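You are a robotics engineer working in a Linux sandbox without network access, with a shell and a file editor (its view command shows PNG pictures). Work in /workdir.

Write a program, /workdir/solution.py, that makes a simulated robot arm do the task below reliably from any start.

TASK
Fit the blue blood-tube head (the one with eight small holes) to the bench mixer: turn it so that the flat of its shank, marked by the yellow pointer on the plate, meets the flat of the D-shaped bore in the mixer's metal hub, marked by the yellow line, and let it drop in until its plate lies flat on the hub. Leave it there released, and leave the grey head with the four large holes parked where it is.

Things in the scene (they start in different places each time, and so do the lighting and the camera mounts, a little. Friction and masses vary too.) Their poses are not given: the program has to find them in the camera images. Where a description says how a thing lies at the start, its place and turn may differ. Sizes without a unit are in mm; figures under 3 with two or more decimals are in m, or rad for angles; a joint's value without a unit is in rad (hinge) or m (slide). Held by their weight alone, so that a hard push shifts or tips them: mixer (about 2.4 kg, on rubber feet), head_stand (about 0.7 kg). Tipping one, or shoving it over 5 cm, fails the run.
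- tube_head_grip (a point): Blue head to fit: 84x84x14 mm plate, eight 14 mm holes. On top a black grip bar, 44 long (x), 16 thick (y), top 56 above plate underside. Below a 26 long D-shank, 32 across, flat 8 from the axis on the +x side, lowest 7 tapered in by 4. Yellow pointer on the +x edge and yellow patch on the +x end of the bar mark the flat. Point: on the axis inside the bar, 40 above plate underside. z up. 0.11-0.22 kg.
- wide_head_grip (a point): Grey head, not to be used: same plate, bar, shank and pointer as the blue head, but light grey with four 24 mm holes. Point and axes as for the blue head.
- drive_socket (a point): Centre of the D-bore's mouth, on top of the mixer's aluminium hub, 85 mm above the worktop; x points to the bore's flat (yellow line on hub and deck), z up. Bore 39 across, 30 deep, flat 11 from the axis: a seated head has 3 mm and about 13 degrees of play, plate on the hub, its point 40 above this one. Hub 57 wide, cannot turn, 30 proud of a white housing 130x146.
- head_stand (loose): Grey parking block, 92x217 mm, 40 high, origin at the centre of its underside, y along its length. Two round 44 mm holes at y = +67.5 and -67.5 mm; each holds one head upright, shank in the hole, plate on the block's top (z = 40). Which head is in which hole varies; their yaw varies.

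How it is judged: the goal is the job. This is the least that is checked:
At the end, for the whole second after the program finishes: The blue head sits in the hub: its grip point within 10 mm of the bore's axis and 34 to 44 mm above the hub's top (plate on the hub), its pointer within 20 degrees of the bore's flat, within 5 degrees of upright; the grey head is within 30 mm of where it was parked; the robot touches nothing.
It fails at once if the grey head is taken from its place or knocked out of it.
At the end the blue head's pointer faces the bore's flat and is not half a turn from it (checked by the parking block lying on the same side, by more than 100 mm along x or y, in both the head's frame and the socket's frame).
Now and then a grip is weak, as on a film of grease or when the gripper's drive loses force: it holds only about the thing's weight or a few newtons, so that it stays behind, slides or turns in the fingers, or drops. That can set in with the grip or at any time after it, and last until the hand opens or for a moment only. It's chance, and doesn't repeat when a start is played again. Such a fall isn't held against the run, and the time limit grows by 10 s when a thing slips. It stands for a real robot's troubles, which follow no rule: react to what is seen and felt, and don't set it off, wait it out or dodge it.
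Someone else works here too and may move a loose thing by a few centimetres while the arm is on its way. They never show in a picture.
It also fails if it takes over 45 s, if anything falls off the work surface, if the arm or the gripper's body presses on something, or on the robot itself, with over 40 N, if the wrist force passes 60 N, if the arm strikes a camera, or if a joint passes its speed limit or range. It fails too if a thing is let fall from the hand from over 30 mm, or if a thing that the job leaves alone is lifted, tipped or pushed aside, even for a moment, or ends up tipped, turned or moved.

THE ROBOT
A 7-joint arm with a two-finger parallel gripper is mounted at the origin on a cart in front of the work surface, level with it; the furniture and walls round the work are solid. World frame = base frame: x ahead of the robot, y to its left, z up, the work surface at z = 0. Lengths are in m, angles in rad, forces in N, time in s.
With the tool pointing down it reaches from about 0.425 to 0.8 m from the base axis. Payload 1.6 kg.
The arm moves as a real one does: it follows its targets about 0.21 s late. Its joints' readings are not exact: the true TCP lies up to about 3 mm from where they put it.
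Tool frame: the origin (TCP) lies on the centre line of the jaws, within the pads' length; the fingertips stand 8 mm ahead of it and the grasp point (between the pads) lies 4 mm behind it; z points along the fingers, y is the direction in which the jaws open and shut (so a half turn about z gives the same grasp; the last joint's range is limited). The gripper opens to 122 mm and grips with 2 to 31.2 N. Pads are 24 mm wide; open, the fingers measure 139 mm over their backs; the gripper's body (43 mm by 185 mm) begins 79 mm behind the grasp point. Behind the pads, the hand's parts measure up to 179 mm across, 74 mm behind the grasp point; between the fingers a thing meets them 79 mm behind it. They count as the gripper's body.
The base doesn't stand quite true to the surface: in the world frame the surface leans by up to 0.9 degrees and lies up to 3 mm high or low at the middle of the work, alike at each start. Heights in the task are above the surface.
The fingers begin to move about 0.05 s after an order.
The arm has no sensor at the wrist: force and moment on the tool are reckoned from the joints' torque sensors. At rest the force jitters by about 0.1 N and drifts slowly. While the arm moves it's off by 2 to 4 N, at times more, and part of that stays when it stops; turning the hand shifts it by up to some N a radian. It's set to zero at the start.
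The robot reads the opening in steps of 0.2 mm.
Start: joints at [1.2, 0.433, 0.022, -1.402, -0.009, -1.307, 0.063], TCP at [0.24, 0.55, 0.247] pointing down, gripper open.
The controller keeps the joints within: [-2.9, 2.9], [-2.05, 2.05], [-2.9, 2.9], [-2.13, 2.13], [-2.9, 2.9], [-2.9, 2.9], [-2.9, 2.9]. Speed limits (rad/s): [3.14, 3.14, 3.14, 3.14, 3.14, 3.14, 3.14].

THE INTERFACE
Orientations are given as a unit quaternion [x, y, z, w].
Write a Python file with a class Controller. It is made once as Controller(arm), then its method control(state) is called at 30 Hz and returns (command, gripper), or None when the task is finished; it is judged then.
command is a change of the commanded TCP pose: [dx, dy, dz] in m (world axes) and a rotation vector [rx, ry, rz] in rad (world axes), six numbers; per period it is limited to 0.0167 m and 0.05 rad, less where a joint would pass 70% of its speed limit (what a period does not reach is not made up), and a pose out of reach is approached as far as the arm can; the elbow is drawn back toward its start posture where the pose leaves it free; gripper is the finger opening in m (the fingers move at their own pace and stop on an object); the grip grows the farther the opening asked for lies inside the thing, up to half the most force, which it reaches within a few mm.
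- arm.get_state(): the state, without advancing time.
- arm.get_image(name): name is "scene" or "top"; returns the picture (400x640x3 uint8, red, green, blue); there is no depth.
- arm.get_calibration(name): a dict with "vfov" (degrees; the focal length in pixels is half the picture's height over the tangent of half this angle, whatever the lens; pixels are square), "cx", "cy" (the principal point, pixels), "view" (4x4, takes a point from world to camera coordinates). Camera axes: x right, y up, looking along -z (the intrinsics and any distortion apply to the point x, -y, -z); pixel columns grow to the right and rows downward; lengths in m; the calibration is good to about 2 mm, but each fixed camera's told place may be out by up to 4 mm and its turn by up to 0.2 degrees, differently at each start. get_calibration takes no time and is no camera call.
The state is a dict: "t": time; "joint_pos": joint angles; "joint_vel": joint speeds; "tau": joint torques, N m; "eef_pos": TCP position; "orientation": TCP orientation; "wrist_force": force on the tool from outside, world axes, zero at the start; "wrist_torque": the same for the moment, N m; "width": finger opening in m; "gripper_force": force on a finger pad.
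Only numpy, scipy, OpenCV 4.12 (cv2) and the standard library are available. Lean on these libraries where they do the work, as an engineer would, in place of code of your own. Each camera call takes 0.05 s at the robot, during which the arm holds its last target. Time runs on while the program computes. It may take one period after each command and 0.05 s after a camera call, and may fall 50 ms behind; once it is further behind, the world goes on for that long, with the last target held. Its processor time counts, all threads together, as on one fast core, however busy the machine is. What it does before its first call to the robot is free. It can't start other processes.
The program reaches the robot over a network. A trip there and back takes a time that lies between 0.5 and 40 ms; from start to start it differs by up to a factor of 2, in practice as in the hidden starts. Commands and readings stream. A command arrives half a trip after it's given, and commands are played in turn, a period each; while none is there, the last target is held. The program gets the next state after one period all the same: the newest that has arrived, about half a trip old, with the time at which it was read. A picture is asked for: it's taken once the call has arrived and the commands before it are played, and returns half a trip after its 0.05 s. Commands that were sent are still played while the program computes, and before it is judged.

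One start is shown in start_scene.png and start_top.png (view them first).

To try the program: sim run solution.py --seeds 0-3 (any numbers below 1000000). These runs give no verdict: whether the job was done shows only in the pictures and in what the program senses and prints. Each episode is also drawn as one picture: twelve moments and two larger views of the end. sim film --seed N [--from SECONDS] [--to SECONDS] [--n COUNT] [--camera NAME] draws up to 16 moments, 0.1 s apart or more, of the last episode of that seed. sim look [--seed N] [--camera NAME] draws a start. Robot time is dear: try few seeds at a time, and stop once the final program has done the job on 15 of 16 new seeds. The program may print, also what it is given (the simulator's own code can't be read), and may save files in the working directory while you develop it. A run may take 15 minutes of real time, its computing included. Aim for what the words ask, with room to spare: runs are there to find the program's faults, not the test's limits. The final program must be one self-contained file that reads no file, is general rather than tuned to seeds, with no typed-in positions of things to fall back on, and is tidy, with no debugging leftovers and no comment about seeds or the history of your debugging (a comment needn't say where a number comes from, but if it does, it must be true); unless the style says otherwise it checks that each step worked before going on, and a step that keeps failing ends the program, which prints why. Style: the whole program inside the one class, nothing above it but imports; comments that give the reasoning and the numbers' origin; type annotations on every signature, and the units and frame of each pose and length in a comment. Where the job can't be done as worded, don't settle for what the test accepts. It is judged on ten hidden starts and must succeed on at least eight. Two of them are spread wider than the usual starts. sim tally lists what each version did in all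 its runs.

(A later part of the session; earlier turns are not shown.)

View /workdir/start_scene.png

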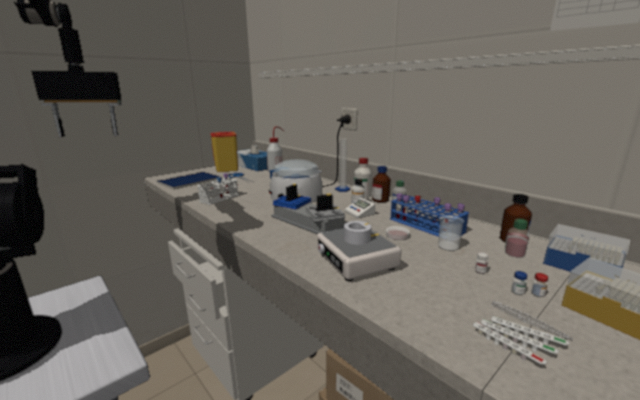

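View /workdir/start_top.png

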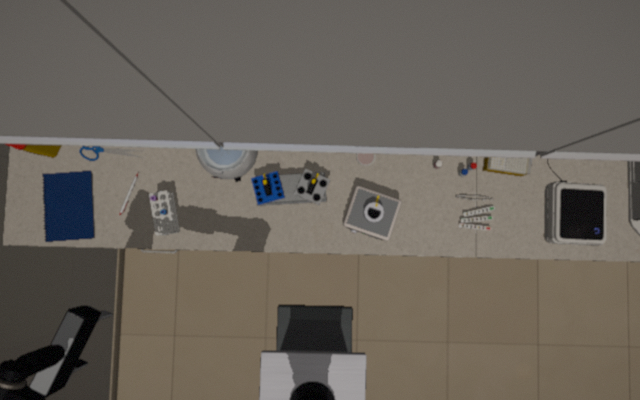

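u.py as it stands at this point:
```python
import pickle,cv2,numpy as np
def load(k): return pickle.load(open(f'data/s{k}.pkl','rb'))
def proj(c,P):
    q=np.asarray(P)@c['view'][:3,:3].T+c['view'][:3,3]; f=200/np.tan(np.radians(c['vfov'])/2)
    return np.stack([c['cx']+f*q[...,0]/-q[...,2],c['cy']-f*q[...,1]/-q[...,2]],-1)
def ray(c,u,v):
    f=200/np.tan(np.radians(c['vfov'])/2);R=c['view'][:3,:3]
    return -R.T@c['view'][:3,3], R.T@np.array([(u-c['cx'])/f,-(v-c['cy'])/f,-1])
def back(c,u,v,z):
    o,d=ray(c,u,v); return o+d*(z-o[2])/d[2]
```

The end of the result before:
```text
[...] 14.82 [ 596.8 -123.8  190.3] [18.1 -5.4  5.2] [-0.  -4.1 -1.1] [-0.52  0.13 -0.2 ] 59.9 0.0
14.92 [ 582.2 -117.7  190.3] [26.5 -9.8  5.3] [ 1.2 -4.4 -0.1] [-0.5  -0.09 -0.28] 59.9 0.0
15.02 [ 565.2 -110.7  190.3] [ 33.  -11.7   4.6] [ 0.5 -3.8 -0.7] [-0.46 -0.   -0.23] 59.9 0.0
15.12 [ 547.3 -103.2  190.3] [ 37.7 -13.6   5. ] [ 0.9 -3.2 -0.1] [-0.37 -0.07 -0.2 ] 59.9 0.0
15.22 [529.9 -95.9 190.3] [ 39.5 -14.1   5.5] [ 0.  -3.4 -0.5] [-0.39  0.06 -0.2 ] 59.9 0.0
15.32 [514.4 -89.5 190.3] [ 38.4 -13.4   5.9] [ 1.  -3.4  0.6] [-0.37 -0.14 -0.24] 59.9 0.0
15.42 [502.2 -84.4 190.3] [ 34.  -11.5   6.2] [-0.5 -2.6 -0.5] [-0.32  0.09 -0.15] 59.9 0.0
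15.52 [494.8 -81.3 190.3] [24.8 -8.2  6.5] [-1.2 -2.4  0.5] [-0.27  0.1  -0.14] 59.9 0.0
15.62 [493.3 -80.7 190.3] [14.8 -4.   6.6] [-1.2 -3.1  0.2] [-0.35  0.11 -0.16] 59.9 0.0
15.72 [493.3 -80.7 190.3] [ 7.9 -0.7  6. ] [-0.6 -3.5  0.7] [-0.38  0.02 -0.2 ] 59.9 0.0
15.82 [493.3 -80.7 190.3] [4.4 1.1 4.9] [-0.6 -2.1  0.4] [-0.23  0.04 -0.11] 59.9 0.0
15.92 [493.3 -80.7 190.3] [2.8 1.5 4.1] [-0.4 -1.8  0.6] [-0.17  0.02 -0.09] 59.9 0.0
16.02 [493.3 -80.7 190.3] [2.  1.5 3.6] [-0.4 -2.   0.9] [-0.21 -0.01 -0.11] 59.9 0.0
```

```bash
cd /workdir; cat > solution.py <<'E'
from collections.abc import Callable, Generator
from itertools import product
from typing import Any

import cv2
import numpy as np
from scipy.optimize import approx_fprime, least_squares
from scipy.spatial.transform import Rotation


class Controller:
    """Moves the blue tube head from its stand into the mixer's D-bore.

    Poses are found by drawing a model of the thing and fitting the drawing to the pictures.
    The cameras and the arm each err by several mm, more than the bore's 3 mm of play, so the
    head is measured again in the hand, over the hub, with the same cameras that found the hub:
    their errors then cancel.

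    Lengths are in m, angles in rad, forces in N and times in s. A pose is a 4x4 matrix that
    takes a thing's own frame to the world frame, unless a comment says otherwise.
    Head frame: origin on the axis at the plate's underside, x to the pointer, z up.
    Hub frame: origin at the centre of the bore's mouth, x to the flat, z up.
    A seated head therefore has the hub's pose.
    """

    # A job step: yields (command, finger opening) once a period and returns its result.
    Step = Generator[tuple[np.ndarray, float], None, Any]
    # A model: convex patches (points, material, outward normal or None), in its own frame.
    Model = list[tuple[np.ndarray, int, np.ndarray | None]]

    PERIOD = 1 / 30
    START_TCP = (0.24, 0.55, 0.247)  # world; the controller's first target, from the task
    REACH = (0.425, 0.8)  # from the base axis, tool pointing down

    # Sizes from the task.
    STAND_TOP = 0.040  # above the worktop
    HUB_TOP = 0.085  # above the worktop
    SHANK = 0.026  # length below the plate
    BAR_TOP = 0.056  # head frame
    BAR_THICKNESS = 0.016

    # Head frame: TCP height for the grip. The fingertips stay 12 mm above the plate, which
    # covers the errors of surface and arm, and the pads cover 30 mm of the bar.
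    GRIP_HEIGHT = 0.034
    # World height of the carried plate: the shank passes 15 mm over the parked grey head.
    CARRY_HEIGHT = STAND_TOP + BAR_TOP + SHANK + 0.015
    OPEN = 0.060  # 22 mm of room on each side of the bar, fingers still within the plate
    CONTACT = 5.0  # a change of force above the 2 to 4 N that motion alone causes
    TRIES = 4

    SUBPIXELS = 4  # per pixel side, when a model is drawn
    LENS_BLUR = 0.9  # pixels, standard deviation
    BLUE = 30.0  # blueness, in grey levels, that counts as blue; the plate has 60 to 120
    GOOD_FIT = 0.8  # share of a picture's contrast that a right pose explains at least

    def __init__(self, arm: Any) -> None:
        self.arm = arm
        self.head_model = self._make_head_model()
        self.mixer_model = self._make_mixer_model()
        self.cameras = {name: self._projection(arm.get_calibration(name))
                        for name in ("top", "scene")}
        self.state = arm.get_state()
        self.target = self._tool()  # the commanded TCP pose
        self.target[:3, :3] = self._tool_rotation(self._yaw(self.target), np.zeros(3))
        self.target[:3, 3] = self.START_TCP
        self.opening = self.OPEN
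        self.pictures: dict[str, np.ndarray] = {}
        self.backdrop: dict[str, np.ndarray] = {}  # blueness of the room without the head
        # Per landmark, world: where the top camera puts it, and the scene camera's offset there.
        self.landmarks: dict[str, tuple[np.ndarray, np.ndarray]] = {}
        self.hub = np.eye(4)
        self.mixer_picture = np.zeros(0)  # the scene picture from which self.hub dates
        self.held = np.eye(4)  # the head's pose in the tool frame
        self.job = self._job()

    def control(self, state: dict[str, Any]) -> tuple[np.ndarray, float] | None:
        self.state = state
        try:
            return next(self.job, None)
        except RuntimeError as error:
            print(f"Giving up at {state['t']:.1f} s: {error}")
            return None

    # ------------------------------------------------------------------ the job

    def _job(self) -> Step:
        """Picks and fits the head until the cameras show it seated."""
        head = self._survey()
        for _ in range(self.TRIES + 1):
            if (yield from self._pick(head)):
                yield from self._fit_to_hub()
            yield from self._stand_back(head)
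            head = self._locate_head()
            if self._seated(head):
                print(f"The blue head is seated, at {self.state['t']:.1f} s.")
                return
        raise RuntimeError("the head is still not seated after every try")

    def _pick(self, head: np.ndarray) -> Step:
        """Grips the head and lifts it. Returns False, with the hand empty, if that fails."""
        grasp = self._grasp_pose(head)
        hover = grasp @ self._pose((0, 0, -0.055))  # fingertips 25 mm short of the bar
        above = hover.copy()
        above[2, 3] = max(hover[2, 3], self.CARRY_HEIGHT)
        self.opening = self.OPEN
        yield from self._travel(above, 0.3)
        yield from self._travel(hover, 0.1)
        yield from self._settle()
        if not self._still_there(head):
            return self._note("the head was moved while the arm was on its way")
        if not (yield from self._move(grasp, 0.06, self._force_guard(2 * self.CONTACT))):
            yield from self._move(hover, 0.1)
            return self._note("the fingers met something on the way down")
        yield from self._settle()
        if not (self._still_there(head) and (yield from self._close())):
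            yield from self._release()
            return self._note("no sound grip on the bar")

        self.held = np.linalg.inv(self._tool()) @ head
        lifted = self.target.copy()
        lifted[2, 3] += max(self.CARRY_HEIGHT - head[2, 3], self.SHANK + 0.015)
        yield from self._move(lifted, 0.12, self._hand_empty)
        yield from self._settle()
        slip = self._measure_held()
        if slip is None:
            yield from self._release()
            return self._note("the head did not come along")
        if slip or self._grip_weak():
            # A weak grip may last until the hand opens, so it is renewed before the carry.
            yield from self._lower_into(head)
            yield from self._release()
            return self._note("the grip is weak; the head is put back")
        return True

    def _fit_to_hub(self) -> Step:
        """Carries the held head to the hub, lowers it in and lets go."""
        for _ in range(self.TRIES):
            over = self.hub.copy()
            over[2, 3] = self.CARRY_HEIGHT
            yield from self._travel(over @ np.linalg.inv(self.held), 0.25, self._hand_empty)
            yield from self._settle()
            if self._measure_held() is None:
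                yield from self._release()
                return self._note("the head was lost on the way")
            if self._mixer_moved():
                self._note("the mixer was moved")
            else:
                gap = yield from self._lower_into(self.hub)
                if gap < 0.008 or self._hand_empty():
                    yield from self._release()
                    return True
                self._note(f"the head stopped {1000 * gap:.0f} mm short of its seat")
            yield from self._travel(self._viewpoint(self.hub), 0.2)
            yield from self._settle()
            self._look()
            self._locate_hub()
        raise RuntimeError("the shank does not go into the bore")

    def _lower_into(self, seat: np.ndarray) -> Step:
        """Lowers the held head to the pose `seat` until it touches. Returns the height left."""
        goal = seat @ np.linalg.inv(self.held)
        start = goal.copy()
        start[2, 3] += self.SHANK + 0.010
        yield from self._move(start, 0.06, self._hand_empty)
        yield from self._wait(0.3)
        touched = self._force_guard(self.CONTACT, np.array([0.0, 0.0, 1.0]))
        free = self.state["wrist_force"].copy()
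        while not (touched() or self._hand_empty()) and self.target[2, 3] > goal[2, 3] - 0.010:
            # The arm runs on for 0.21 s at about 2 N/mm, so it is slow near the seat.
            speed = 0.03 if self.target[2, 3] > goal[2, 3] + 0.003 else 0.012
            push = self.state["wrist_force"] - free
            push[2] = 0.0
            yield self._shift(self._give_way(push) - (0, 0, speed * self.PERIOD))
        # Taking back what the arm has not reached keeps it from springing when the hand opens.
        rest = self.target.copy()
        rest[2, 3] = max(rest[2, 3], self.state["eef_pos"][2] + 0.001)
        yield from self._move(rest, 0.05)
        yield from self._wait(0.3)
        return self.state["eef_pos"][2] - goal[2, 3]

    def _close(self) -> Step:
        """Closes on the bar, giving way sideways so that the stand is not dragged."""
        jaw_axis = self.target[:3, 1].copy()
        free = self.state["wrist_force"].copy()
        self.opening = self.BAR_THICKNESS + 0.022
        for _ in range(round(3.0 / self.PERIOD)):
            push = jaw_axis * ((self.state["wrist_force"] - free) @ jaw_axis)
            if np.linalg.norm(push) < 2.5 and self.state["width"] < self.opening + 0.006:
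                self.opening -= 0.03 * self.PERIOD
            if self.opening < self.BAR_THICKNESS - 0.001:
                break
            yield self._shift(self._give_way(push))
        else:
            return False
        self.opening = 0.0
        yield from self._wait(0.3)
        return abs(self.state["width"] - self.BAR_THICKNESS) < 0.003 and not self._grip_weak()

    def _release(self) -> Step:
        """Opens the hand and draws it back along the fingers, clear of the bar."""
        self.opening = self.OPEN
        yield from self._wait(0.4)
        yield from self._move(self.target @ self._pose((0, 0, -0.05)), 0.12)

    def _stand_back(self, head: np.ndarray) -> Step:
        """Takes the empty hand out of both cameras' view of the work."""
        yield from self._travel(self._viewpoint(head), 0.25)
        yield from self._settle()

    def _viewpoint(self, thing: np.ndarray) -> np.ndarray:
        """A TCP pose at the near limit of reach, to the robot's left of `thing` and of the hand.

        From there the arm hides the thing from neither the top camera nor the scene camera,
        which stands on the right.
        """
        bearing = np.arctan2(self.target[1, 3], self.target[0, 3]) + 0.45
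        position = (self.REACH[0] + 0.015) * np.array([np.cos(bearing), np.sin(bearing), 0.0])
        position[2] = self.CARRY_HEIGHT + self.GRIP_HEIGHT + 0.03
        return self._pose(position, self._tool_rotation(bearing, np.zeros(3)))

    def _grasp_pose(self, head: np.ndarray) -> np.ndarray:
        """The TCP pose that grips the bar of a head standing or leaning at pose `head`."""
        if head[2, 2] < np.cos(np.radians(65)):
            raise RuntimeError("the head lies with its grip bar out of the hand's reach")
        # The flat bar may be taken at a slant about the jaws' axis, which keeps the hand of a
        # leaning head nearer to vertical; up to 0.4 rad the pads stay clear of the plate.
        slant = np.clip(np.arctan2(head[2, 0], head[2, 2]), -0.4, 0.4)
        options = [self._pose((0, 0, self.GRIP_HEIGHT),
                              Rotation.from_euler("YXZ", (slant, np.pi, turn)).as_matrix())
                   for turn in (0.0, np.pi)]
        # Of the two grips, half a turn apart, take the one that twists the last joint less.
        grip = min(options, key=lambda option: max(abs(self._twist(pose @ option))
                                                   for pose in (head, self.hub)))
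        return head @ grip

    def _seated(self, head: np.ndarray) -> bool:
        """Whether the head is in the bore: within its play, plus the cameras' error."""
        error = np.linalg.inv(self.hub) @ head
        return bool(np.linalg.norm(error[:2, 3]) < 0.007 and abs(error[2, 3]) < 0.004
                    and error[2, 2] > np.cos(np.radians(4))
                    and abs(self._yaw(error)) < np.radians(17))

    def _hand_empty(self) -> bool:
        return self.state["width"] < self.BAR_THICKNESS / 2

    def _grip_weak(self) -> bool:
        """A sound grip presses with 15.6 N, half the gripper's most."""
        return self.state["gripper_force"] < 10.0

    def _note(self, trouble: str) -> bool:
        """Reports a step that did not work; returns False for the step to pass on."""
        print(f"At {self.state['t']:.1f} s: {trouble}.")
        return False

    # ------------------------------------------------------------------ motion

    def _travel(self, goal: np.ndarray, speed: float,
                stop: Callable[[], bool] | None = None) -> Step:
        """Moves to a TCP pose, rising first if the hand is too low to go sideways."""
        blocked = self._force_guard(4 * self.CONTACT)
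        legs = [goal]
        safe_height = min(goal[2, 3], self.CARRY_HEIGHT + self.GRIP_HEIGHT)
        if self.target[2, 3] < safe_height - 0.008:
            legs.insert(0, self.target.copy())
            legs[0][2, 3] = safe_height
        for leg in legs:
            if not (yield from self._move(leg, speed, lambda: blocked() or bool(stop and stop()))):
                if blocked():
                    raise RuntimeError("the arm ran into something")
                return

    def _move(self, goal: np.ndarray, speed: float,
              stop: Callable[[], bool] | None = None) -> Step:
        """Moves the TCP straight to `goal` at a mean `speed`. Returns False if `stop` fires."""
        # Twist and tilt are blended apart so that the last joint never goes through its limit.
        ends = np.array([[*pose[:3, 3], self._twist(pose), *self._tilt(pose)]
                         for pose in (self.target, goal)])
        change = ends[1] - ends[0]
        distance = np.linalg.norm(change[:3])
        # The profile peaks at 1.5 times its mean; 0.8 rad/s keeps that under the 1.5 rad/s limit.
        # The last term holds the acceleration of short moves to about 1 m/s^2.
        duration = max(distance / speed, np.linalg.norm(change[3:]) / 0.8, np.sqrt(6 * distance))
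        count = int(np.ceil(duration / self.PERIOD - 0.01))
        for index in range(1, count + 1):
            if stop and stop():
                return False
            share = index / count
            point = ends[0] + change * share ** 2 * (3 - 2 * share)
            yaw = np.arctan2(point[1], point[0]) + point[3]
            yield self._command(self._pose(point[:3], self._tool_rotation(yaw, point[4:])))
        return True

    def _settle(self) -> Step:
        """Waits out the arm's lag, and makes up any motion that the controller cut short."""
        goal = self.target.copy()
        for _ in range(self.TRIES):
            yield from self._wait(0.45)
            distance, angle = self._difference(self._tool(), goal)
            if distance < 0.008 and angle < 0.04:
                return
            self.target = self._tool()
            yield from self._move(goal, 0.1, self._force_guard(2 * self.CONTACT))
        raise RuntimeError("the arm cannot reach the pose it needs")

    def _wait(self, duration: float) -> Step:
        for _ in range(round(duration / self.PERIOD)):
            yield self._command(self.target)

    def _shift(self, step: np.ndarray) -> tuple[np.ndarray, float]:
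        """The command that moves the TCP by `step`, world axes."""
        return self._command(self._pose(step) @ self.target)

    def _command(self, pose: np.ndarray) -> tuple[np.ndarray, float]:
        """The command that makes `pose` the TCP's target."""
        turn = Rotation.from_matrix(pose[:3, :3] @ self.target[:3, :3].T).as_rotvec()
        step = pose[:3, 3] - self.target[:3, 3]
        self.target = pose
        return np.concatenate([step, turn]), self.opening

    def _give_way(self, push: np.ndarray) -> np.ndarray:
        """One period's step along a force: 2 mm/s for each N above 2 N, stable with the lag."""
        size = np.linalg.norm(push)
        return push * (1 - 2.0 / size) * 0.002 * self.PERIOD if size > 2.0 else np.zeros(3)

    def _force_guard(self, limit: float, axis: np.ndarray | None = None) -> Callable[[], bool]:
        """A test of whether the force, or its part along `axis`, has since grown by `limit`."""
        free = self.state["wrist_force"].copy()

        def exceeded() -> bool:
            change = self.state["wrist_force"] - free
            return bool((np.linalg.norm(change) if axis is None else change @ axis) > limit)
        return exceeded

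    # ------------------------------------------------------------------ finding things

    def _look(self) -> None:
        self.pictures = {name: self.arm.get_image(name).astype(np.float32)
                         for name in self.cameras}
        self.state = self.arm.get_state()

    def _survey(self) -> np.ndarray:
        """The first look: finds the hub, learns the backdrop, returns the parked head's pose."""
        self._look()
        self._locate_hub()
        head = self._guess_parked_head()
        for name in self.cameras:
            # The margin of 8 pixels covers the disagreement between the cameras.
            around = self._outline(self.cameras[name] @ head, self.head_model, 8)
            blueness = self._blueness(self.pictures[name])
            edge = cv2.dilate(around, None) > around
            self.backdrop[name] = np.where(around > 0, np.median(blueness[edge]), blueness)
        head, quality = self._fit_head(head, (0.01, 0.01, 0, 0, 0, 0.2), ("top",))
        if quality < self.GOOD_FIT:
            raise RuntimeError("the blue head is not to be seen on its stand")
        self.landmarks["stand"] = (head[:3, 3], self._scene_offset(head))
        seen, _ = self._fit_head(head, (0.004, 0.004, 0.004, 0, 0, 0), ("scene",))
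        self.landmarks["stand"] = (head[:3, 3], self._scene_offset(head) + (seen - head)[:3, 3])
        return head

    def _guess_parked_head(self) -> np.ndarray:
        """The rough pose of the blue patch, within reach, that is most like the plate."""
        picture = self.pictures["top"]
        blueness = self._blueness(picture)
        blue = (blueness > self.BLUE) & (blueness > 0.3 * picture[..., 2])
        count, labels = cv2.connectedComponents(blue.astype(np.uint8))
        plate_top = self.STAND_TOP + 0.014
        guesses = []
        for label in range(1, count):
            points = self._on_plane("top", labels == label, plate_top)
            centre, sides, angle = cv2.minAreaRect(points[:, :2].astype(np.float32))
            misfit = np.abs(np.array(sides) - 0.084).max()
            if misfit < 0.025 and np.hypot(*centre) < self.REACH[1]:
                guesses.append((misfit, centre, np.radians(angle)))
        if not guesses:
            raise RuntimeError("no blue plate is in view")
        _, centre, angle = min(guesses)
        # The outline gives the yaw up to a quarter turn; the yellow marks choose the quarter.
        pointer = self._yellow_bearing(np.array([*centre, plate_top + 0.02]), 0.045)
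        yaw = angle + np.pi / 2 * round((pointer - angle) / (np.pi / 2))
        return self._upright((*centre, self.STAND_TOP), yaw)

    def _locate_hub(self) -> None:
        """Finds the hub from above, as a dark bore in a bright ring, and fits the mixer there."""
        camera = self.cameras["top"]
        pixel = (self._eye(camera)[2] - self.HUB_TOP) / np.linalg.norm(
            np.cross(camera[0, :3], camera[2, :3]))  # its size at the hub's height
        half = round(0.045 / pixel)
        radius = np.hypot(*np.mgrid[-half:half + 1, -half:half + 1]) * pixel
        template = np.select([radius < 0.018, radius < 0.0285], [0.0, 1.0], 0.6)
        score = cv2.matchTemplate(self.pictures["top"].mean(axis=2), template.astype(np.float32),
                                  cv2.TM_CCOEFF_NORMED)
        score = np.pad(score, half)
        for _ in range(self.TRIES):
            peak = score == score.max()
            centre = self._on_plane("top", peak, self.HUB_TOP)[0]
            cv2.circle(score, cv2.minMaxLoc(score)[3], half, 0.0, -1)
            if np.hypot(*centre[:2]) > self.REACH[1]:
                continue
            guess = self._upright(centre, self._yellow_bearing(centre, 0.055))
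            hub, quality = self._fit_mixer(guess, (0.01, 0.01, 0, 0, 0, 0.2), "top")
            if quality > self.GOOD_FIT:
                seen, _ = self._fit_mixer(hub, (0.005, 0.005, 0.005, 0, 0, 0), "scene")
                self.landmarks["hub"] = (hub[:3, 3], (seen - hub)[:3, 3])
                self.hub, self.mixer_picture = hub, self.pictures["scene"]
                return
        raise RuntimeError("the mixer's hub is not to be seen")

    def _yellow_bearing(self, centre: np.ndarray, radius: float) -> float:
        """The world bearing, from the point `centre`, of the yellow marks within `radius`."""
        yellowness = -self._blueness(self.pictures["top"])
        offsets = self._on_plane("top", yellowness > 15, centre[2]) - centre
        near = np.linalg.norm(offsets, axis=1) < radius
        # The fourth power lets the marks outweigh the faint yellow of the worktop.
        x, y, _ = yellowness[yellowness > 15][near] ** 4 @ offsets[near]
        return float(np.arctan2(y, x))

    def _mixer_moved(self) -> bool:
        """Whether the housing, below the hand, has left its place in the scene picture."""
        centre = self._pixels(self.cameras["scene"] @ self.hub, np.array([[0, 0, -0.055]]))[0]
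        before = cv2.getRectSubPix(self.mixer_picture, (71, 31), centre)
        now = cv2.getRectSubPix(self.pictures["scene"], (111, 71), centre)
        best = cv2.minMaxLoc(cv2.matchTemplate(now, before, cv2.TM_CCOEFF_NORMED))[3]
        return bool(np.abs(np.array(best) - 20).max() > 1)

    def _still_there(self, head: np.ndarray) -> bool:
        """Looks past the hand: is the head still at the pose `head`?"""
        self._look()
        seen, quality = self._fit_head(head, (0.01, 0.01, 0.002, 0, 0, 0.1))
        distance, angle = self._difference(seen, head)
        return quality > self.GOOD_FIT and distance < 0.005 and angle < 0.1

    def _measure_held(self) -> bool | None:
        """Measures the head in the hand. Returns whether it has slipped, None if it is gone."""
        if self._hand_empty():
            return None
        self._look()
        tool = self._tool()
        expected = tool @ self.held
        seen, quality = self._fit_head(expected, (0.005, 0.005, 0.005, 0.02, 0.02, 0.02))
        if quality < self.GOOD_FIT:
            # Between the pads the head can only slide, and swing about the jaws' axis.
            starts = [tool @ self._pose((0, 0, slide), Rotation.from_euler("y", swing).as_matrix())
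                      @ self.held for slide, swing in product((0, 0.012, 0.024), (-0.35, 0, 0.35))]
            seen, quality = self._search_head(starts)
        if self._hand_empty():
            return None
        if quality < self.GOOD_FIT:
            self._note("the held head is hard to see; it is taken to be where it was")
            return False
        self.held = np.linalg.inv(tool) @ seen
        change = np.linalg.inv(expected) @ seen
        return bool(abs(change[2, 3]) > 0.005 or change[2, 2] < np.cos(0.08))

    def _locate_head(self) -> np.ndarray:
        """Finds the head, out of the hand, wherever it has come to rest."""
        self._look()
        if self._mixer_moved():
            self._locate_hub()
        fresh = self._blueness(self.pictures["top"]) - self.backdrop["top"] > self.BLUE
        joined = cv2.morphologyEx(fresh.astype(np.uint8), cv2.MORPH_CLOSE, np.ones((5, 5)))
        count, labels, stats, _ = cv2.connectedComponentsWithStats(joined)
        if count < 2:
            raise RuntimeError("the blue head is out of sight")
        patch = labels == 1 + stats[1:, cv2.CC_STAT_AREA].argmax()
        # World: the plate's middle lies on the top camera's ray through the patch.
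        middles = [self._on_plane("top", patch, height + 0.007).mean(axis=0)
                   for height in (0.02, self.STAND_TOP, 0.065, self.HUB_TOP, 0.11)]
        yaw = self._yellow_bearing(middles[2], 0.045)
        upright = [self._upright(middle - (0, 0, 0.007), yaw) for middle in middles]
        head, quality = self._search_head(upright)
        if quality < self.GOOD_FIT or head[2, 2] < np.cos(0.15):
            # A fallen head leans on a plate edge and the shank (0.7 rad), or the bar (2.1 rad).
            turns = [Rotation.from_euler("ZYZ", (heading, lean, side)).as_matrix()
                     for heading, lean, side in product(np.arange(12) * np.pi / 6, (0.7, 2.1),
                                                        np.arange(4) * np.pi / 2)]
            middle = max(middles, key=self._scene_blueness)
            fallen = [self._pose(middle - 0.007 * turn[:, 2], turn) for turn in turns]
            head, quality = max((head, quality), self._search_head(fallen), key=lambda fit: fit[1])
        if quality < self.GOOD_FIT:
            raise RuntimeError("the blue head's pose cannot be made out")
        return head

    def _scene_blueness(self, point: np.ndarray) -> float:
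        """How much blue that is not backdrop the scene camera sees round a world point."""
        camera = self.cameras["scene"] @ self._pose(self._scene_offset(self._pose(point)))
        fresh = self._blueness(self.pictures["scene"]) - self.backdrop["scene"]
        return float(cv2.getRectSubPix(fresh, (31, 21), self._pixels(camera, point[None])[0]).sum())

    def _scene_offset(self, pose: np.ndarray) -> np.ndarray:
        """World: where the scene camera puts a thing at `pose`, less where the top camera does."""
        places, offsets = (np.array(column) for column in zip(*self.landmarks.values()))
        weights = 1 / (np.sum((places - pose[:3, 3])[:, :2] ** 2, axis=1) + 1e-6)
        return np.average(offsets, axis=0, weights=weights)

    # ------------------------------------------------------------------ fitting models

    def _search_head(self, starts: list[np.ndarray]) -> tuple[np.ndarray, float]:
        """The best free fit of the head from the most promising of several rough poses."""
        views = self._head_views(starts[len(starts) // 2], tuple(self.cameras), 22, 2.5)
        ranked = sorted(starts, key=lambda pose: -self._quality(self.head_model, pose, views))
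        best = (ranked[0], 0.0)
        for start in ranked[:4]:
            fit = self._fit_head(start, (0.02, 0.02, 0.02, 0.3, 0.3, 0.3))
            best = max(best, fit, key=lambda fit: fit[1])
            if best[1] > 0.93:
                break
        return best

    def _fit_head(self, pose: np.ndarray, spread: tuple[float, ...],
                  names: tuple[str, ...] = ("top", "scene")) -> tuple[np.ndarray, float]:
        """Fits the head to the named pictures, coarsely and then finely."""
        fitted = pose
        for margin, blur in ((12, 2.0), (5, 0.0)):
            views = self._head_views(fitted, names, margin, blur)
            fitted = self._fit(self.head_model, pose, fitted, spread, views)
        return fitted, self._quality(self.head_model, fitted, views)

    def _head_views(self, pose: np.ndarray, names: tuple[str, ...], margin: int,
                    blur: float) -> list[dict[str, Any]]:
        """What the pictures show of a head near `pose`, in blueness, which shadows change least."""
        views = []
        for name in names:
            camera = self.cameras[name]
            if name == "scene":
                camera = camera @ self._pose(self._scene_offset(pose))
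            blueness, backdrop = self._blueness(self.pictures[name]), self.backdrop[name]
            # Only pixels on or beside fresh colour count, since the arm or the grey head may
            # hide the rest; the hand is left out, and a blue backdrop is trusted less.
            coloured = (np.abs(blueness - backdrop) > self.BLUE).astype(np.uint8)
            coloured[(blueness < self.BLUE) & (blueness > -2 * self.BLUE)] = 0
            weight = cv2.dilate(coloured, None, iterations=3 + round(blur)).astype(np.float32)
            weight *= self._outline(camera @ pose, self.head_model, margin)
            weight *= 1 - self._outline(camera @ self._tool(), self._make_hand_model(), 1)
            weight[cv2.dilate(backdrop, None, iterations=2) > self.BLUE] *= 0.3
            views.append(self._view(camera, blueness[..., None], backdrop[..., None], weight, blur))
        return [view for view in views if len(view["weight"]) > 30]

    def _fit_mixer(self, pose: np.ndarray, spread: tuple[float, ...],
                   name: str) -> tuple[np.ndarray, float]:
        """Fits the mixer's top to one picture, in colour, coarsely and then finely."""
        camera, picture, fitted = self.cameras[name], self.pictures[name], pose
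        for blur in (2.0, 1.0, 0.0):
            weight = self._outline(camera @ fitted, self.mixer_model, 0).astype(np.float32)
            views = [self._view(camera, picture, np.zeros_like(picture), weight, blur)]
            fitted = self._fit(self.mixer_model, pose, fitted, spread, views)
        return fitted, self._quality(self.mixer_model, fitted, views)

    def _view(self, camera: np.ndarray, picture: np.ndarray, backdrop: np.ndarray,
              weight: np.ndarray, blur: float) -> dict[str, Any]:
        """The weighted pixels of a picture, blurred by `blur` pixels to widen a fit's catch."""
        x, y, width, height = cv2.boundingRect(cv2.dilate((weight > 0).astype(np.uint8), None,
                                                          iterations=3))
        window = np.s_[y:y + height, x:x + width]
        used = weight[window] > 0
        if blur:
            picture, backdrop = (cv2.GaussianBlur(image, (0, 0), blur).reshape(image.shape)
                                 for image in (picture, backdrop))
        # The camera that draws the window at SUBPIXELS times the picture's resolution.
        scale, centre = self.SUBPIXELS, (self.SUBPIXELS - 1) / 2
        zoom = np.array([[scale, 0, centre - scale * x], [0, scale, centre - scale * y], [0, 0, 1]])
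        cells = np.arange(width * height).reshape(height, width)
        return {"camera": zoom @ camera, "used": used, "weight": weight[window][used][:, None],
                "cells": cells.repeat(scale, axis=0).repeat(scale, axis=1),
                "seen": picture[window][used], "backdrop": backdrop[window][used],
                "blur": np.hypot(blur, self.LENS_BLUR)}

    def _fit(self, model: Model, prior: np.ndarray, start: np.ndarray, spread: tuple[float, ...],
             views: list[dict[str, Any]]) -> np.ndarray:
        """The pose near `prior` that draws the views best.

        `spread` says how far the prior may be out in world x, y, z and in the turns about them;
        0 holds that part fixed.
        """
        if not views:
            return start
        free = np.array(spread) > 0
        unit = np.array([0.001] * 3 + [0.025] * 3)[free]  # each moves a plate edge by about 1 mm
        noise = 30.0  # grey levels per spread: a prior counts like a few badly drawn pixels

        def pose_at(x: np.ndarray) -> np.ndarray:
            change = np.zeros(6)
            change[free] = x * unit
            return self._pose(prior[:3, 3] + change[:3],
                              Rotation.from_rotvec(change[3:]).as_matrix() @ prior[:3, :3])

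        def residuals(x: np.ndarray) -> np.ndarray:
            misfits = [self._misfit(model, pose_at(x), view).ravel() for view in views]
            return np.concatenate([*misfits, noise * x * unit / np.array(spread)[free]])

        turn = Rotation.from_matrix(start[:3, :3] @ prior[:3, :3].T).as_rotvec()
        first = np.concatenate([(start - prior)[:3, 3], turn])[free] / unit
        # Steps of about 1 mm for the slopes, as the drawing changes by whole subpixels. The
        # unknowns are offset so that the solver's first step and its tolerance are sensible.
        result = least_squares(lambda x: residuals(x - 10), first + 10,
                               lambda x: approx_fprime(x - 10, residuals, 1.0),
                               loss="soft_l1", f_scale=15.0, max_nfev=10, xtol=0.003, ftol=0.002)
        return pose_at(result.x - 10)

    def _quality(self, model: Model, pose: np.ndarray, views: list[dict[str, Any]]) -> float:
        """The share of the views' contrast that the model explains at `pose`."""
        if not views:
            return 0.0
        left = sum(np.sum(self._misfit(model, pose, view) ** 2) for view in views)
        contrast = 0.0
        for view in views:
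            fresh = view["seen"] - view["backdrop"]
            contrast += np.sum((view["weight"] * (fresh - fresh.mean(axis=0))) ** 2)
        return float(1 - left / contrast)

    def _misfit(self, model: Model, pose: np.ndarray, view: dict[str, Any]) -> np.ndarray:
        """The view's pixels less the drawn model, its materials given the colours that suit best."""
        camera = view["camera"] @ pose
        eye = self._eye(camera)  # model frame
        canvas = np.zeros(view["cells"].shape, np.uint8)
        # Patches are listed from the bottom up, the order in which to paint them from above.
        for points, material, normal in model if eye[2] > 0 else model[::-1]:
            if normal is None or (eye - points[0]) @ normal > 0:
                corners = (16 * self._pixels(camera, points)).round().astype(np.int32)
                cv2.fillConvexPoly(canvas, cv2.convexHull(corners), material, shift=4)
        count = 1 + max(material for _, material, _ in model)
        cover = np.bincount((view["cells"] * count + canvas).ravel(),
                            minlength=view["used"].size * count)
        cover = cover.reshape(*view["used"].shape, count).astype(np.float32) / self.SUBPIXELS ** 2
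        cover = cv2.GaussianBlur(cover, (0, 0), view["blur"])[view["used"]]
        wanted = (view["seen"] - cover[:, :1] * view["backdrop"]) * view["weight"]
        cover = cover * view["weight"]
        # The small ridge keeps a material that barely shows from taking an absurd colour.
        colours = np.linalg.solve(cover.T @ cover + 0.05 * np.eye(count), cover.T @ wanted)
        return wanted - cover @ colours

    # ------------------------------------------------------------------ models

    def _make_head_model(self) -> Model:
        """Head frame. Holes and marks are measured from top pictures, the rest is the task's."""
        up, half, top = np.array([0.0, 0.0, 1.0]), 0.042, 0.014
        shank = np.vstack([self._disc(0.016, 0.0, flat=0.008),
                           self._disc(0.014, -self.SHANK, flat=0.006)])
        model = [(shank, 1, None), (self._box((-half, half), (-half, half), (0,)), 2, -up)]
        for index, side in enumerate((-1.0, 1.0)):
            model += [(self._box((side * half,), (-half, half), (0, top)), 3 + index,
                       np.array([side, 0, 0])),
                      (self._box((-half, half), (side * half,), (0, top)), 5 + index,
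                       np.array([0, side, 0]))]
        model.append((self._box((-half, half), (-half, half), (top,)), 2, up))
        model += [(self._disc(0.007, top) + (x, y, 0), 7, up)
                  for x, y in product((-0.0285, -0.0095, 0.0095, 0.0285), (-0.03, 0.03))]
        return model + [(self._box((0.024, 0.043), (-0.003, 0.003), (top,)), 8, up),
                        (self._box((-0.022, 0.022), (-0.008, 0.008), (top, self.BAR_TOP)), 1, None),
                        (self._box((0.008, 0.022), (-0.006, 0.006), (self.BAR_TOP,)), 8, up)]

    def _make_mixer_model(self) -> Model:
        """Hub frame. Grey deck and lines are measured from top pictures, the rest is the task's."""
        deck = -0.030
        patches = [self._box((-0.063, 0.063), (-0.071, 0.071), (deck,)),
                   self._box((-0.056, 0.056), (-0.064, 0.064), (deck,)),
                   self._box((0.030, 0.054), (-0.003, 0.003), (deck,)),
                   np.vstack([self._disc(0.0285, deck), self._disc(0.0285, 0.0)]),
                   self._disc(0.0285, 0.0),
                   self._disc(0.0195, 0.0, flat=0.011),
                   self._box((0.016, 0.028), (-0.002, 0.002), (0.0,))]
        return [(points, 1 + index, None) for index, points in enumerate(patches)]

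    def _make_hand_model(self) -> Model:
        """Tool frame: the fingers at their present opening, and the body."""
        inner = self.state["width"] / 2
        fingers = [self._box((-0.012, 0.012), (side * inner, side * (inner + 0.009)),
                             (0.008, -0.083)) for side in (-1, 1)]
        body = self._box((-0.0215, 0.0215), (-0.0925, 0.0925), (-0.078, -0.17))
        return [(points, 1, None) for points in (*fingers, body)]

    @staticmethod
    def _box(xs: tuple[float, ...], ys: tuple[float, ...], zs: tuple[float, ...]) -> np.ndarray:
        return np.array(list(product(xs, ys, zs)))

    @staticmethod
    def _disc(radius: float, z: float, flat: float = np.inf) -> np.ndarray:
        """Points round the z axis, cut off at x = `flat`."""
        angles = np.arange(24) * np.pi / 12
        return np.column_stack([np.minimum(radius * np.cos(angles), flat),
                                radius * np.sin(angles), np.full(24, z)])

    # ------------------------------------------------------------------ cameras

    @staticmethod
    def _projection(calibration: dict[str, Any]) -> np.ndarray:
        """The 3x4 matrix from world points to pixels of the 640x400 picture."""
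        focal = 200 / np.tan(np.radians(calibration["vfov"]) / 2)
        lens = np.array([[focal, 0, calibration["cx"]], [0, focal, calibration["cy"]], [0, 0, 1]])
        return lens @ np.diag([1.0, -1.0, -1.0]) @ np.asarray(calibration["view"])[:3]

    @staticmethod
    def _eye(camera: np.ndarray) -> np.ndarray:
        """The camera's position, in the frame that its matrix takes points from."""
        return -np.linalg.solve(camera[:, :3], camera[:, 3])

    @staticmethod
    def _pixels(camera: np.ndarray, points: np.ndarray) -> np.ndarray:
        projected = points @ camera[:, :3].T + camera[:, 3]
        return projected[:, :2] / projected[:, 2:]

    def _on_plane(self, name: str, mask: np.ndarray, height: float) -> np.ndarray:
        """The world points at z = `height` that the masked pixels show."""
        rows, columns = np.nonzero(mask)
        camera = self.cameras[name]
        rays = np.linalg.solve(camera[:, :3], np.array([columns, rows, np.ones(len(rows))])).T
        eye = self._eye(camera)
        return eye + rays * (height - eye[2]) / rays[:, 2:]

    def _outline(self, camera: np.ndarray, model: Model, margin: int) -> np.ndarray:
        """A mask of the pixels that a model covers, widened by `margin` pixels."""
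        mask = np.zeros((400, 640), np.uint8)
        for points, _, _ in model:
            corners = self._pixels(camera, points).round().astype(np.int32)
            cv2.fillConvexPoly(mask, cv2.convexHull(corners), 1)
        return cv2.dilate(mask, None, iterations=margin)

    @staticmethod
    def _blueness(picture: np.ndarray) -> np.ndarray:
        """Grey levels: positive for blue, negative for yellow, near 0 for black, grey and white."""
        return picture[..., 2] - (picture[..., 0] + picture[..., 1]) / 2

    # ------------------------------------------------------------------ poses

    def _tool(self) -> np.ndarray:
        """The TCP's pose as the joints read it."""
        return self._pose(self.state["eef_pos"],
                          Rotation.from_quat(self.state["orientation"]).as_matrix())

    @staticmethod
    def _pose(position: np.ndarray | tuple[float, ...],
              rotation: np.ndarray | None = None) -> np.ndarray:
        pose = np.eye(4)
        pose[:3, 3] = position
        if rotation is not None:
            pose[:3, :3] = rotation
        return pose

    def _upright(self, position: np.ndarray | tuple[float, ...], yaw: float) -> np.ndarray:
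        return self._pose(position, Rotation.from_euler("z", yaw).as_matrix())

    @staticmethod
    def _tool_rotation(yaw: float, tilt: np.ndarray) -> np.ndarray:
        """The tool pointing down at `yaw`, then tilted by a world rotation vector."""
        return (Rotation.from_rotvec(tilt) * Rotation.from_euler("ZX", (yaw, np.pi))).as_matrix()

    @staticmethod
    def _tilt(tool: np.ndarray) -> np.ndarray:
        """The world rotation vector that takes straight down to the tool's z axis."""
        return Rotation.align_vectors(tool[:3, 2], (0.0, 0.0, -1.0))[0].as_rotvec()

    def _twist(self, tool: np.ndarray) -> float:
        """The tool's yaw less its bearing from the base: about what the last joint must turn."""
        level = Rotation.from_rotvec(-self._tilt(tool)).as_matrix() @ tool[:3, :3]
        angle = self._yaw(level) - np.arctan2(tool[1, 3], tool[0, 3])
        return float((angle + np.pi) % (2 * np.pi) - np.pi)

    @staticmethod
    def _yaw(pose: np.ndarray) -> float:
        return float(np.arctan2(pose[1, 0], pose[0, 0]))

    @staticmethod
    def _difference(first: np.ndarray, second: np.ndarray) -> tuple[float, float]:
        """The distance and the angle between two poses."""
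        return (float(np.linalg.norm((first - second)[:3, 3])),
                float(Rotation.from_matrix(first[:3, :3].T @ second[:3, :3]).magnitude()))
E
cat > off.py <<'E'
from u import *
import time,solution
from scipy.spatial.transform import Rotation as Ro
np.set_printoptions(suppress=True,precision=1,linewidth=200)
def fmt(T): return f"{T[:3,3]*1e3} {np.degrees(Ro.from_matrix(T[:3,:3]).as_euler('xyz'))}"
class Arm:
    def __init__(s,cal,ims,st): s.cal,s.ims,s.st=cal,ims,st
    def get_calibration(s,n): return s.cal[n]
    def get_image(s,n): return s.ims[n]
    def get_state(s): return s.st
class C(solution.Controller):
    verbose=True
    def _fit_head(s,p,sp,names=('top','scene')):
        t=time.process_time();r=super()._fit_head(p,sp,names)
        if s.verbose: print('   head',names,fmt(r[0]),'d',(r[0]-p)[:3,3]*1e3,'q %.3f t %.2f'%(r[1],time.process_time()-t))
        return r
    def _fit_mixer(s,p,sp,n):
        t=time.process_time();r=super()._fit_mixer(p,sp,n)
        if s.verbose: print('   mixer',n,fmt(r[0]),'d',(r[0]-p)[:3,3]*1e3,'q %.3f t %.2f'%(r[1],time.process_time()-t))
        return r
def overlay(c,model,pose,name,half=45,z=4):
    cam=c.cameras[name]
    if name=='scene': cam=cam@c._pose(c._scene_offset(pose))
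    cam=cam@pose; ce=c._pixels(cam,np.zeros((1,3)))[0].round()
    im=cv2.resize(cv2.getRectSubPix(c.pictures[name],(2*half+1,2*half+1),ce),None,fx=z,fy=z,interpolation=cv2.INTER_CUBIC).clip(0,255).astype(np.uint8)
    eye=c._eye(cam)
    for pts,m,n in model:
        if n is None or (eye-pts[0])@n>0:
            q=((c._pixels(cam,pts)-ce+half+.5)*z-.5)*16
            cv2.polylines(im,[cv2.convexHull(q.astype(np.int32))],True,(255,0,0),1,cv2.LINE_AA,4)
    return im[...,::-1]
if __name__=='__main__':
    o=[]
    for k in range(10):
        d=load(k);print(k)
        c=C(Arm({n:d['c'+n] for n in('top','scene')},{n:d[n][0] for n in('top','scene')},d['state']))
        h=c._survey(); print('   offs',[v[1]*1e3 for v in c.landmarks.values()])
        o.append(np.hstack([overlay(c,m,p,n,hf,z)[:360,:360] for m,p,hf,z in((c.head_model,h,22,8),(c.mixer_model,c.hub,45,4)) for n in('top','scene')]))
    cv2.imwrite('a.png',np.vstack(o[:5]));cv2.imwrite('b.png',np.vstack(o[5:]))
E
OMP_NUM_THREADS=1 python3 off.py
```

```text
0
   mixer top [ 655.9 -231.    85. ] [  0.    0.  -22.4] d [ 1.3 -0.1  0. ] q 0.942 t 0.10
   mixer scene [ 646.8 -237.7   91.7] [  0.    0.  -22.4] d [-9.1 -6.7  6.7] q 0.867 t 0.17
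   head ('top',) [629.2 120.1  40. ] [  0.    0.  -11.7] d [-0.8  0.9  0. ] q 0.940 t 0.07
   head ('scene',) [634.2 123.6  37.3] [  0.    0.  -11.7] d [ 5.   3.5 -2.7] q 0.940 t 0.07
   offs [array([-9.1, -6.7,  6.7]), array([-4.1, -3.2,  4. ])]
1
   mixer top [545.6 -97.1  85. ] [  0.   0. -19.] d [ 2.  -1.1  0. ] q 0.886 t 0.10
   mixer scene [540.2 -96.6  85.2] [  0.   0. -19.] d [-5.4  0.5  0.2] q 0.861 t 0.14
   head ('top',) [578.3 222.6  40. ] [  0.    0.  -14.9] d [-0.1  1.   0. ] q 0.915 t 0.07
   head ('scene',) [576.9 223.6  39.5] [  0.    0.  -14.9] d [-1.4  1.  -0.5] q 0.934 t 0.07
   offs [array([-5.4,  0.5,  0.2]), array([-6.8,  1.5, -0.3])]
2
   mixer top [ 605.2 -120.7   85. ] [ 0.   0.  20.4] d [ 1.9 -0.2  0. ] q 0.954 t 0.13
   mixer scene [ 607.5 -127.8   86.9] [ 0.   0.  20.4] d [ 2.3 -7.1  1.9] q 0.893 t 0.18
   head ('top',) [595.8 329.2  40. ] [  0.    0.  -11.6] d [-0.   0.9  0. ] q 0.931 t 0.06
   head ('scene',) [595.2 329.7  37.4] [  0.    0.  -11.6] d [-0.6  0.5 -2.6] q 0.650 t 0.07
   offs [array([ 2.3, -7.1,  1.9]), array([ 1.7, -6.6, -0.8])]
3
   mixer top [ 633.5 -159.3   85. ] [0.  0.  3.9] d [ 0.6 -0.9  0. ] q 0.933 t 0.11
   mixer scene [ 629.7 -156.7   87.3] [0.  0.  3.9] d [-3.9  2.7  2.3] q 0.936 t 0.13
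   head ('top',) [571.7  85.3  40. ] [0.  0.  5.1] d [-0.6  0.2  0. ] q 0.956 t 0.06
   head ('scene',) [575.2  89.2  35.8] [0.  0.  5.1] d [ 3.4  3.8 -4.2] q 0.922 t 0.09
   offs [array([-3.9,  2.7,  2.3]), array([-0.5,  6.5, -1.9])]
4
   mixer top [ 555.5 -166.1   85. ] [  0.    0.  -19.6] d [ 1.6 -0.2  0. ] q 0.942 t 0.12
   mixer scene [ 553.3 -171.1   90.5] [  0.    0.  -19.6] d [-2.2 -5.   5.5] q 0.957 t 0.17
   head ('top',) [566.9 334.5  40. ] [ 0.   0.  -5.6] d [-0.1  0.8  0. ] q 0.913 t 0.05
   head ('scene',) [566.2 337.8  35.4] [ 0.   0.  -5.6] d [-0.7  3.3 -4.6] q 0.725 t 0.10
   offs [array([-2.2, -5. ,  5.5]), array([-2.9, -1.7,  0.8])]
5
   mixer top [ 601.7 -205.    85. ] [ 0.   0.  -9.7] d [2.7 1.5 0. ] q 0.920 t 0.16
   mixer scene [ 601.9 -206.8   88.3] [ 0.   0.  -9.7] d [ 0.2 -1.9  3.3] q 0.921 t 0.14
   head ('top',) [569.  -20.6  40. ] [  0.    0.  -42.1] d [-0.3  0.6  0. ] q 0.955 t 0.07
   head ('scene',) [573.3 -16.4  36.8] [  0.    0.  -42.1] d [ 4.3  4.2 -3.2] q 0.901 t 0.07
   offs [array([ 0.2, -1.9,  3.3]), array([4.5, 2.3, 0.1])]
6
   mixer top [ 670.3 -212.    85. ] [ 0.   0.  -5.8] d [2.  0.1 0. ] q 0.922 t 0.13
   mixer scene [ 647.7 -222.1  100.8] [ 0.   0.  -5.8] d [-22.5 -10.1  15.8] q 0.653 t 0.18
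   head ('top',) [550.   71.7  40. ] [ 0.   0.  36.4] d [-0.1 -0.2  0. ] q 0.959 t 0.08
   head ('scene',) [567.1  74.6  31.1] [ 0.   0.  36.4] d [17.1  2.9 -8.9] q 0.917 t 0.09
   offs [array([-22.5, -10.1,  15.8]), array([-5.5, -7.2,  6.8])]
7
   mixer top [ 614.4 -178.4   85. ] [ 0.   0.  12.8] d [1.6 1.4 0. ] q 0.940 t 0.15
   mixer scene [ 617.4 -176.6   87.5] [ 0.   0.  12.8] d [3.  1.8 2.5] q 0.937 t 0.13
   head ('top',) [540.2 117.8  40. ] [  0.   0. -19.] d [0.1 1.1 0. ] q 0.948 t 0.05
   head ('scene',) [544.7 128.1  34. ] [  0.   0. -19.] d [ 4.5 10.3 -6. ] q 0.933 t 0.08
   offs [array([3. , 1.8, 2.5]), array([ 7.4, 12.1, -3.5])]
8
   mixer top [ 613.  -130.6   85. ] [  0.    0.  -12.4] d [ 1.3 -0.6  0. ] q 0.958 t 0.13
   mixer scene [ 608.2 -132.7   86. ] [  0.    0.  -12.4] d [-4.9 -2.1  1. ] q 0.916 t 0.11
   head ('top',) [612.  158.4  40. ] [  0.    0.  -40.4] d [-0.   0.4  0. ] q 0.932 t 0.09
   head ('scene',) [613.8 157.2  38.4] [  0.    0.  -40.4] d [ 1.8 -1.2 -1.6] q 0.639 t 0.05
   offs [array([-4.9, -2.1,  1. ]), array([-3.1, -3.3, -0.6])]
9
   mixer top [ 554.3 -305.8   85. ] [ 0.   0.  12.4] d [0.8 1.  0. ] q 0.902 t 0.12
   mixer scene [ 541.8 -308.3   91.4] [ 0.   0.  12.4] d [-12.5  -2.4   6.4] q 0.943 t 0.24
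   head ('top',) [618.1 145.6  40. ] [  0.   0. -10.] d [0.1 0.6 0. ] q 0.942 t 0.07
   head ('scene',) [620.2 147.2  38.3] [  0.   0. -10.] d [ 2.1  1.6 -1.7] q 0.915 t 0.09
   offs [array([-12.5,  -2.4,   6.4]), array([-10.4,  -0.8,   4.7])]
```

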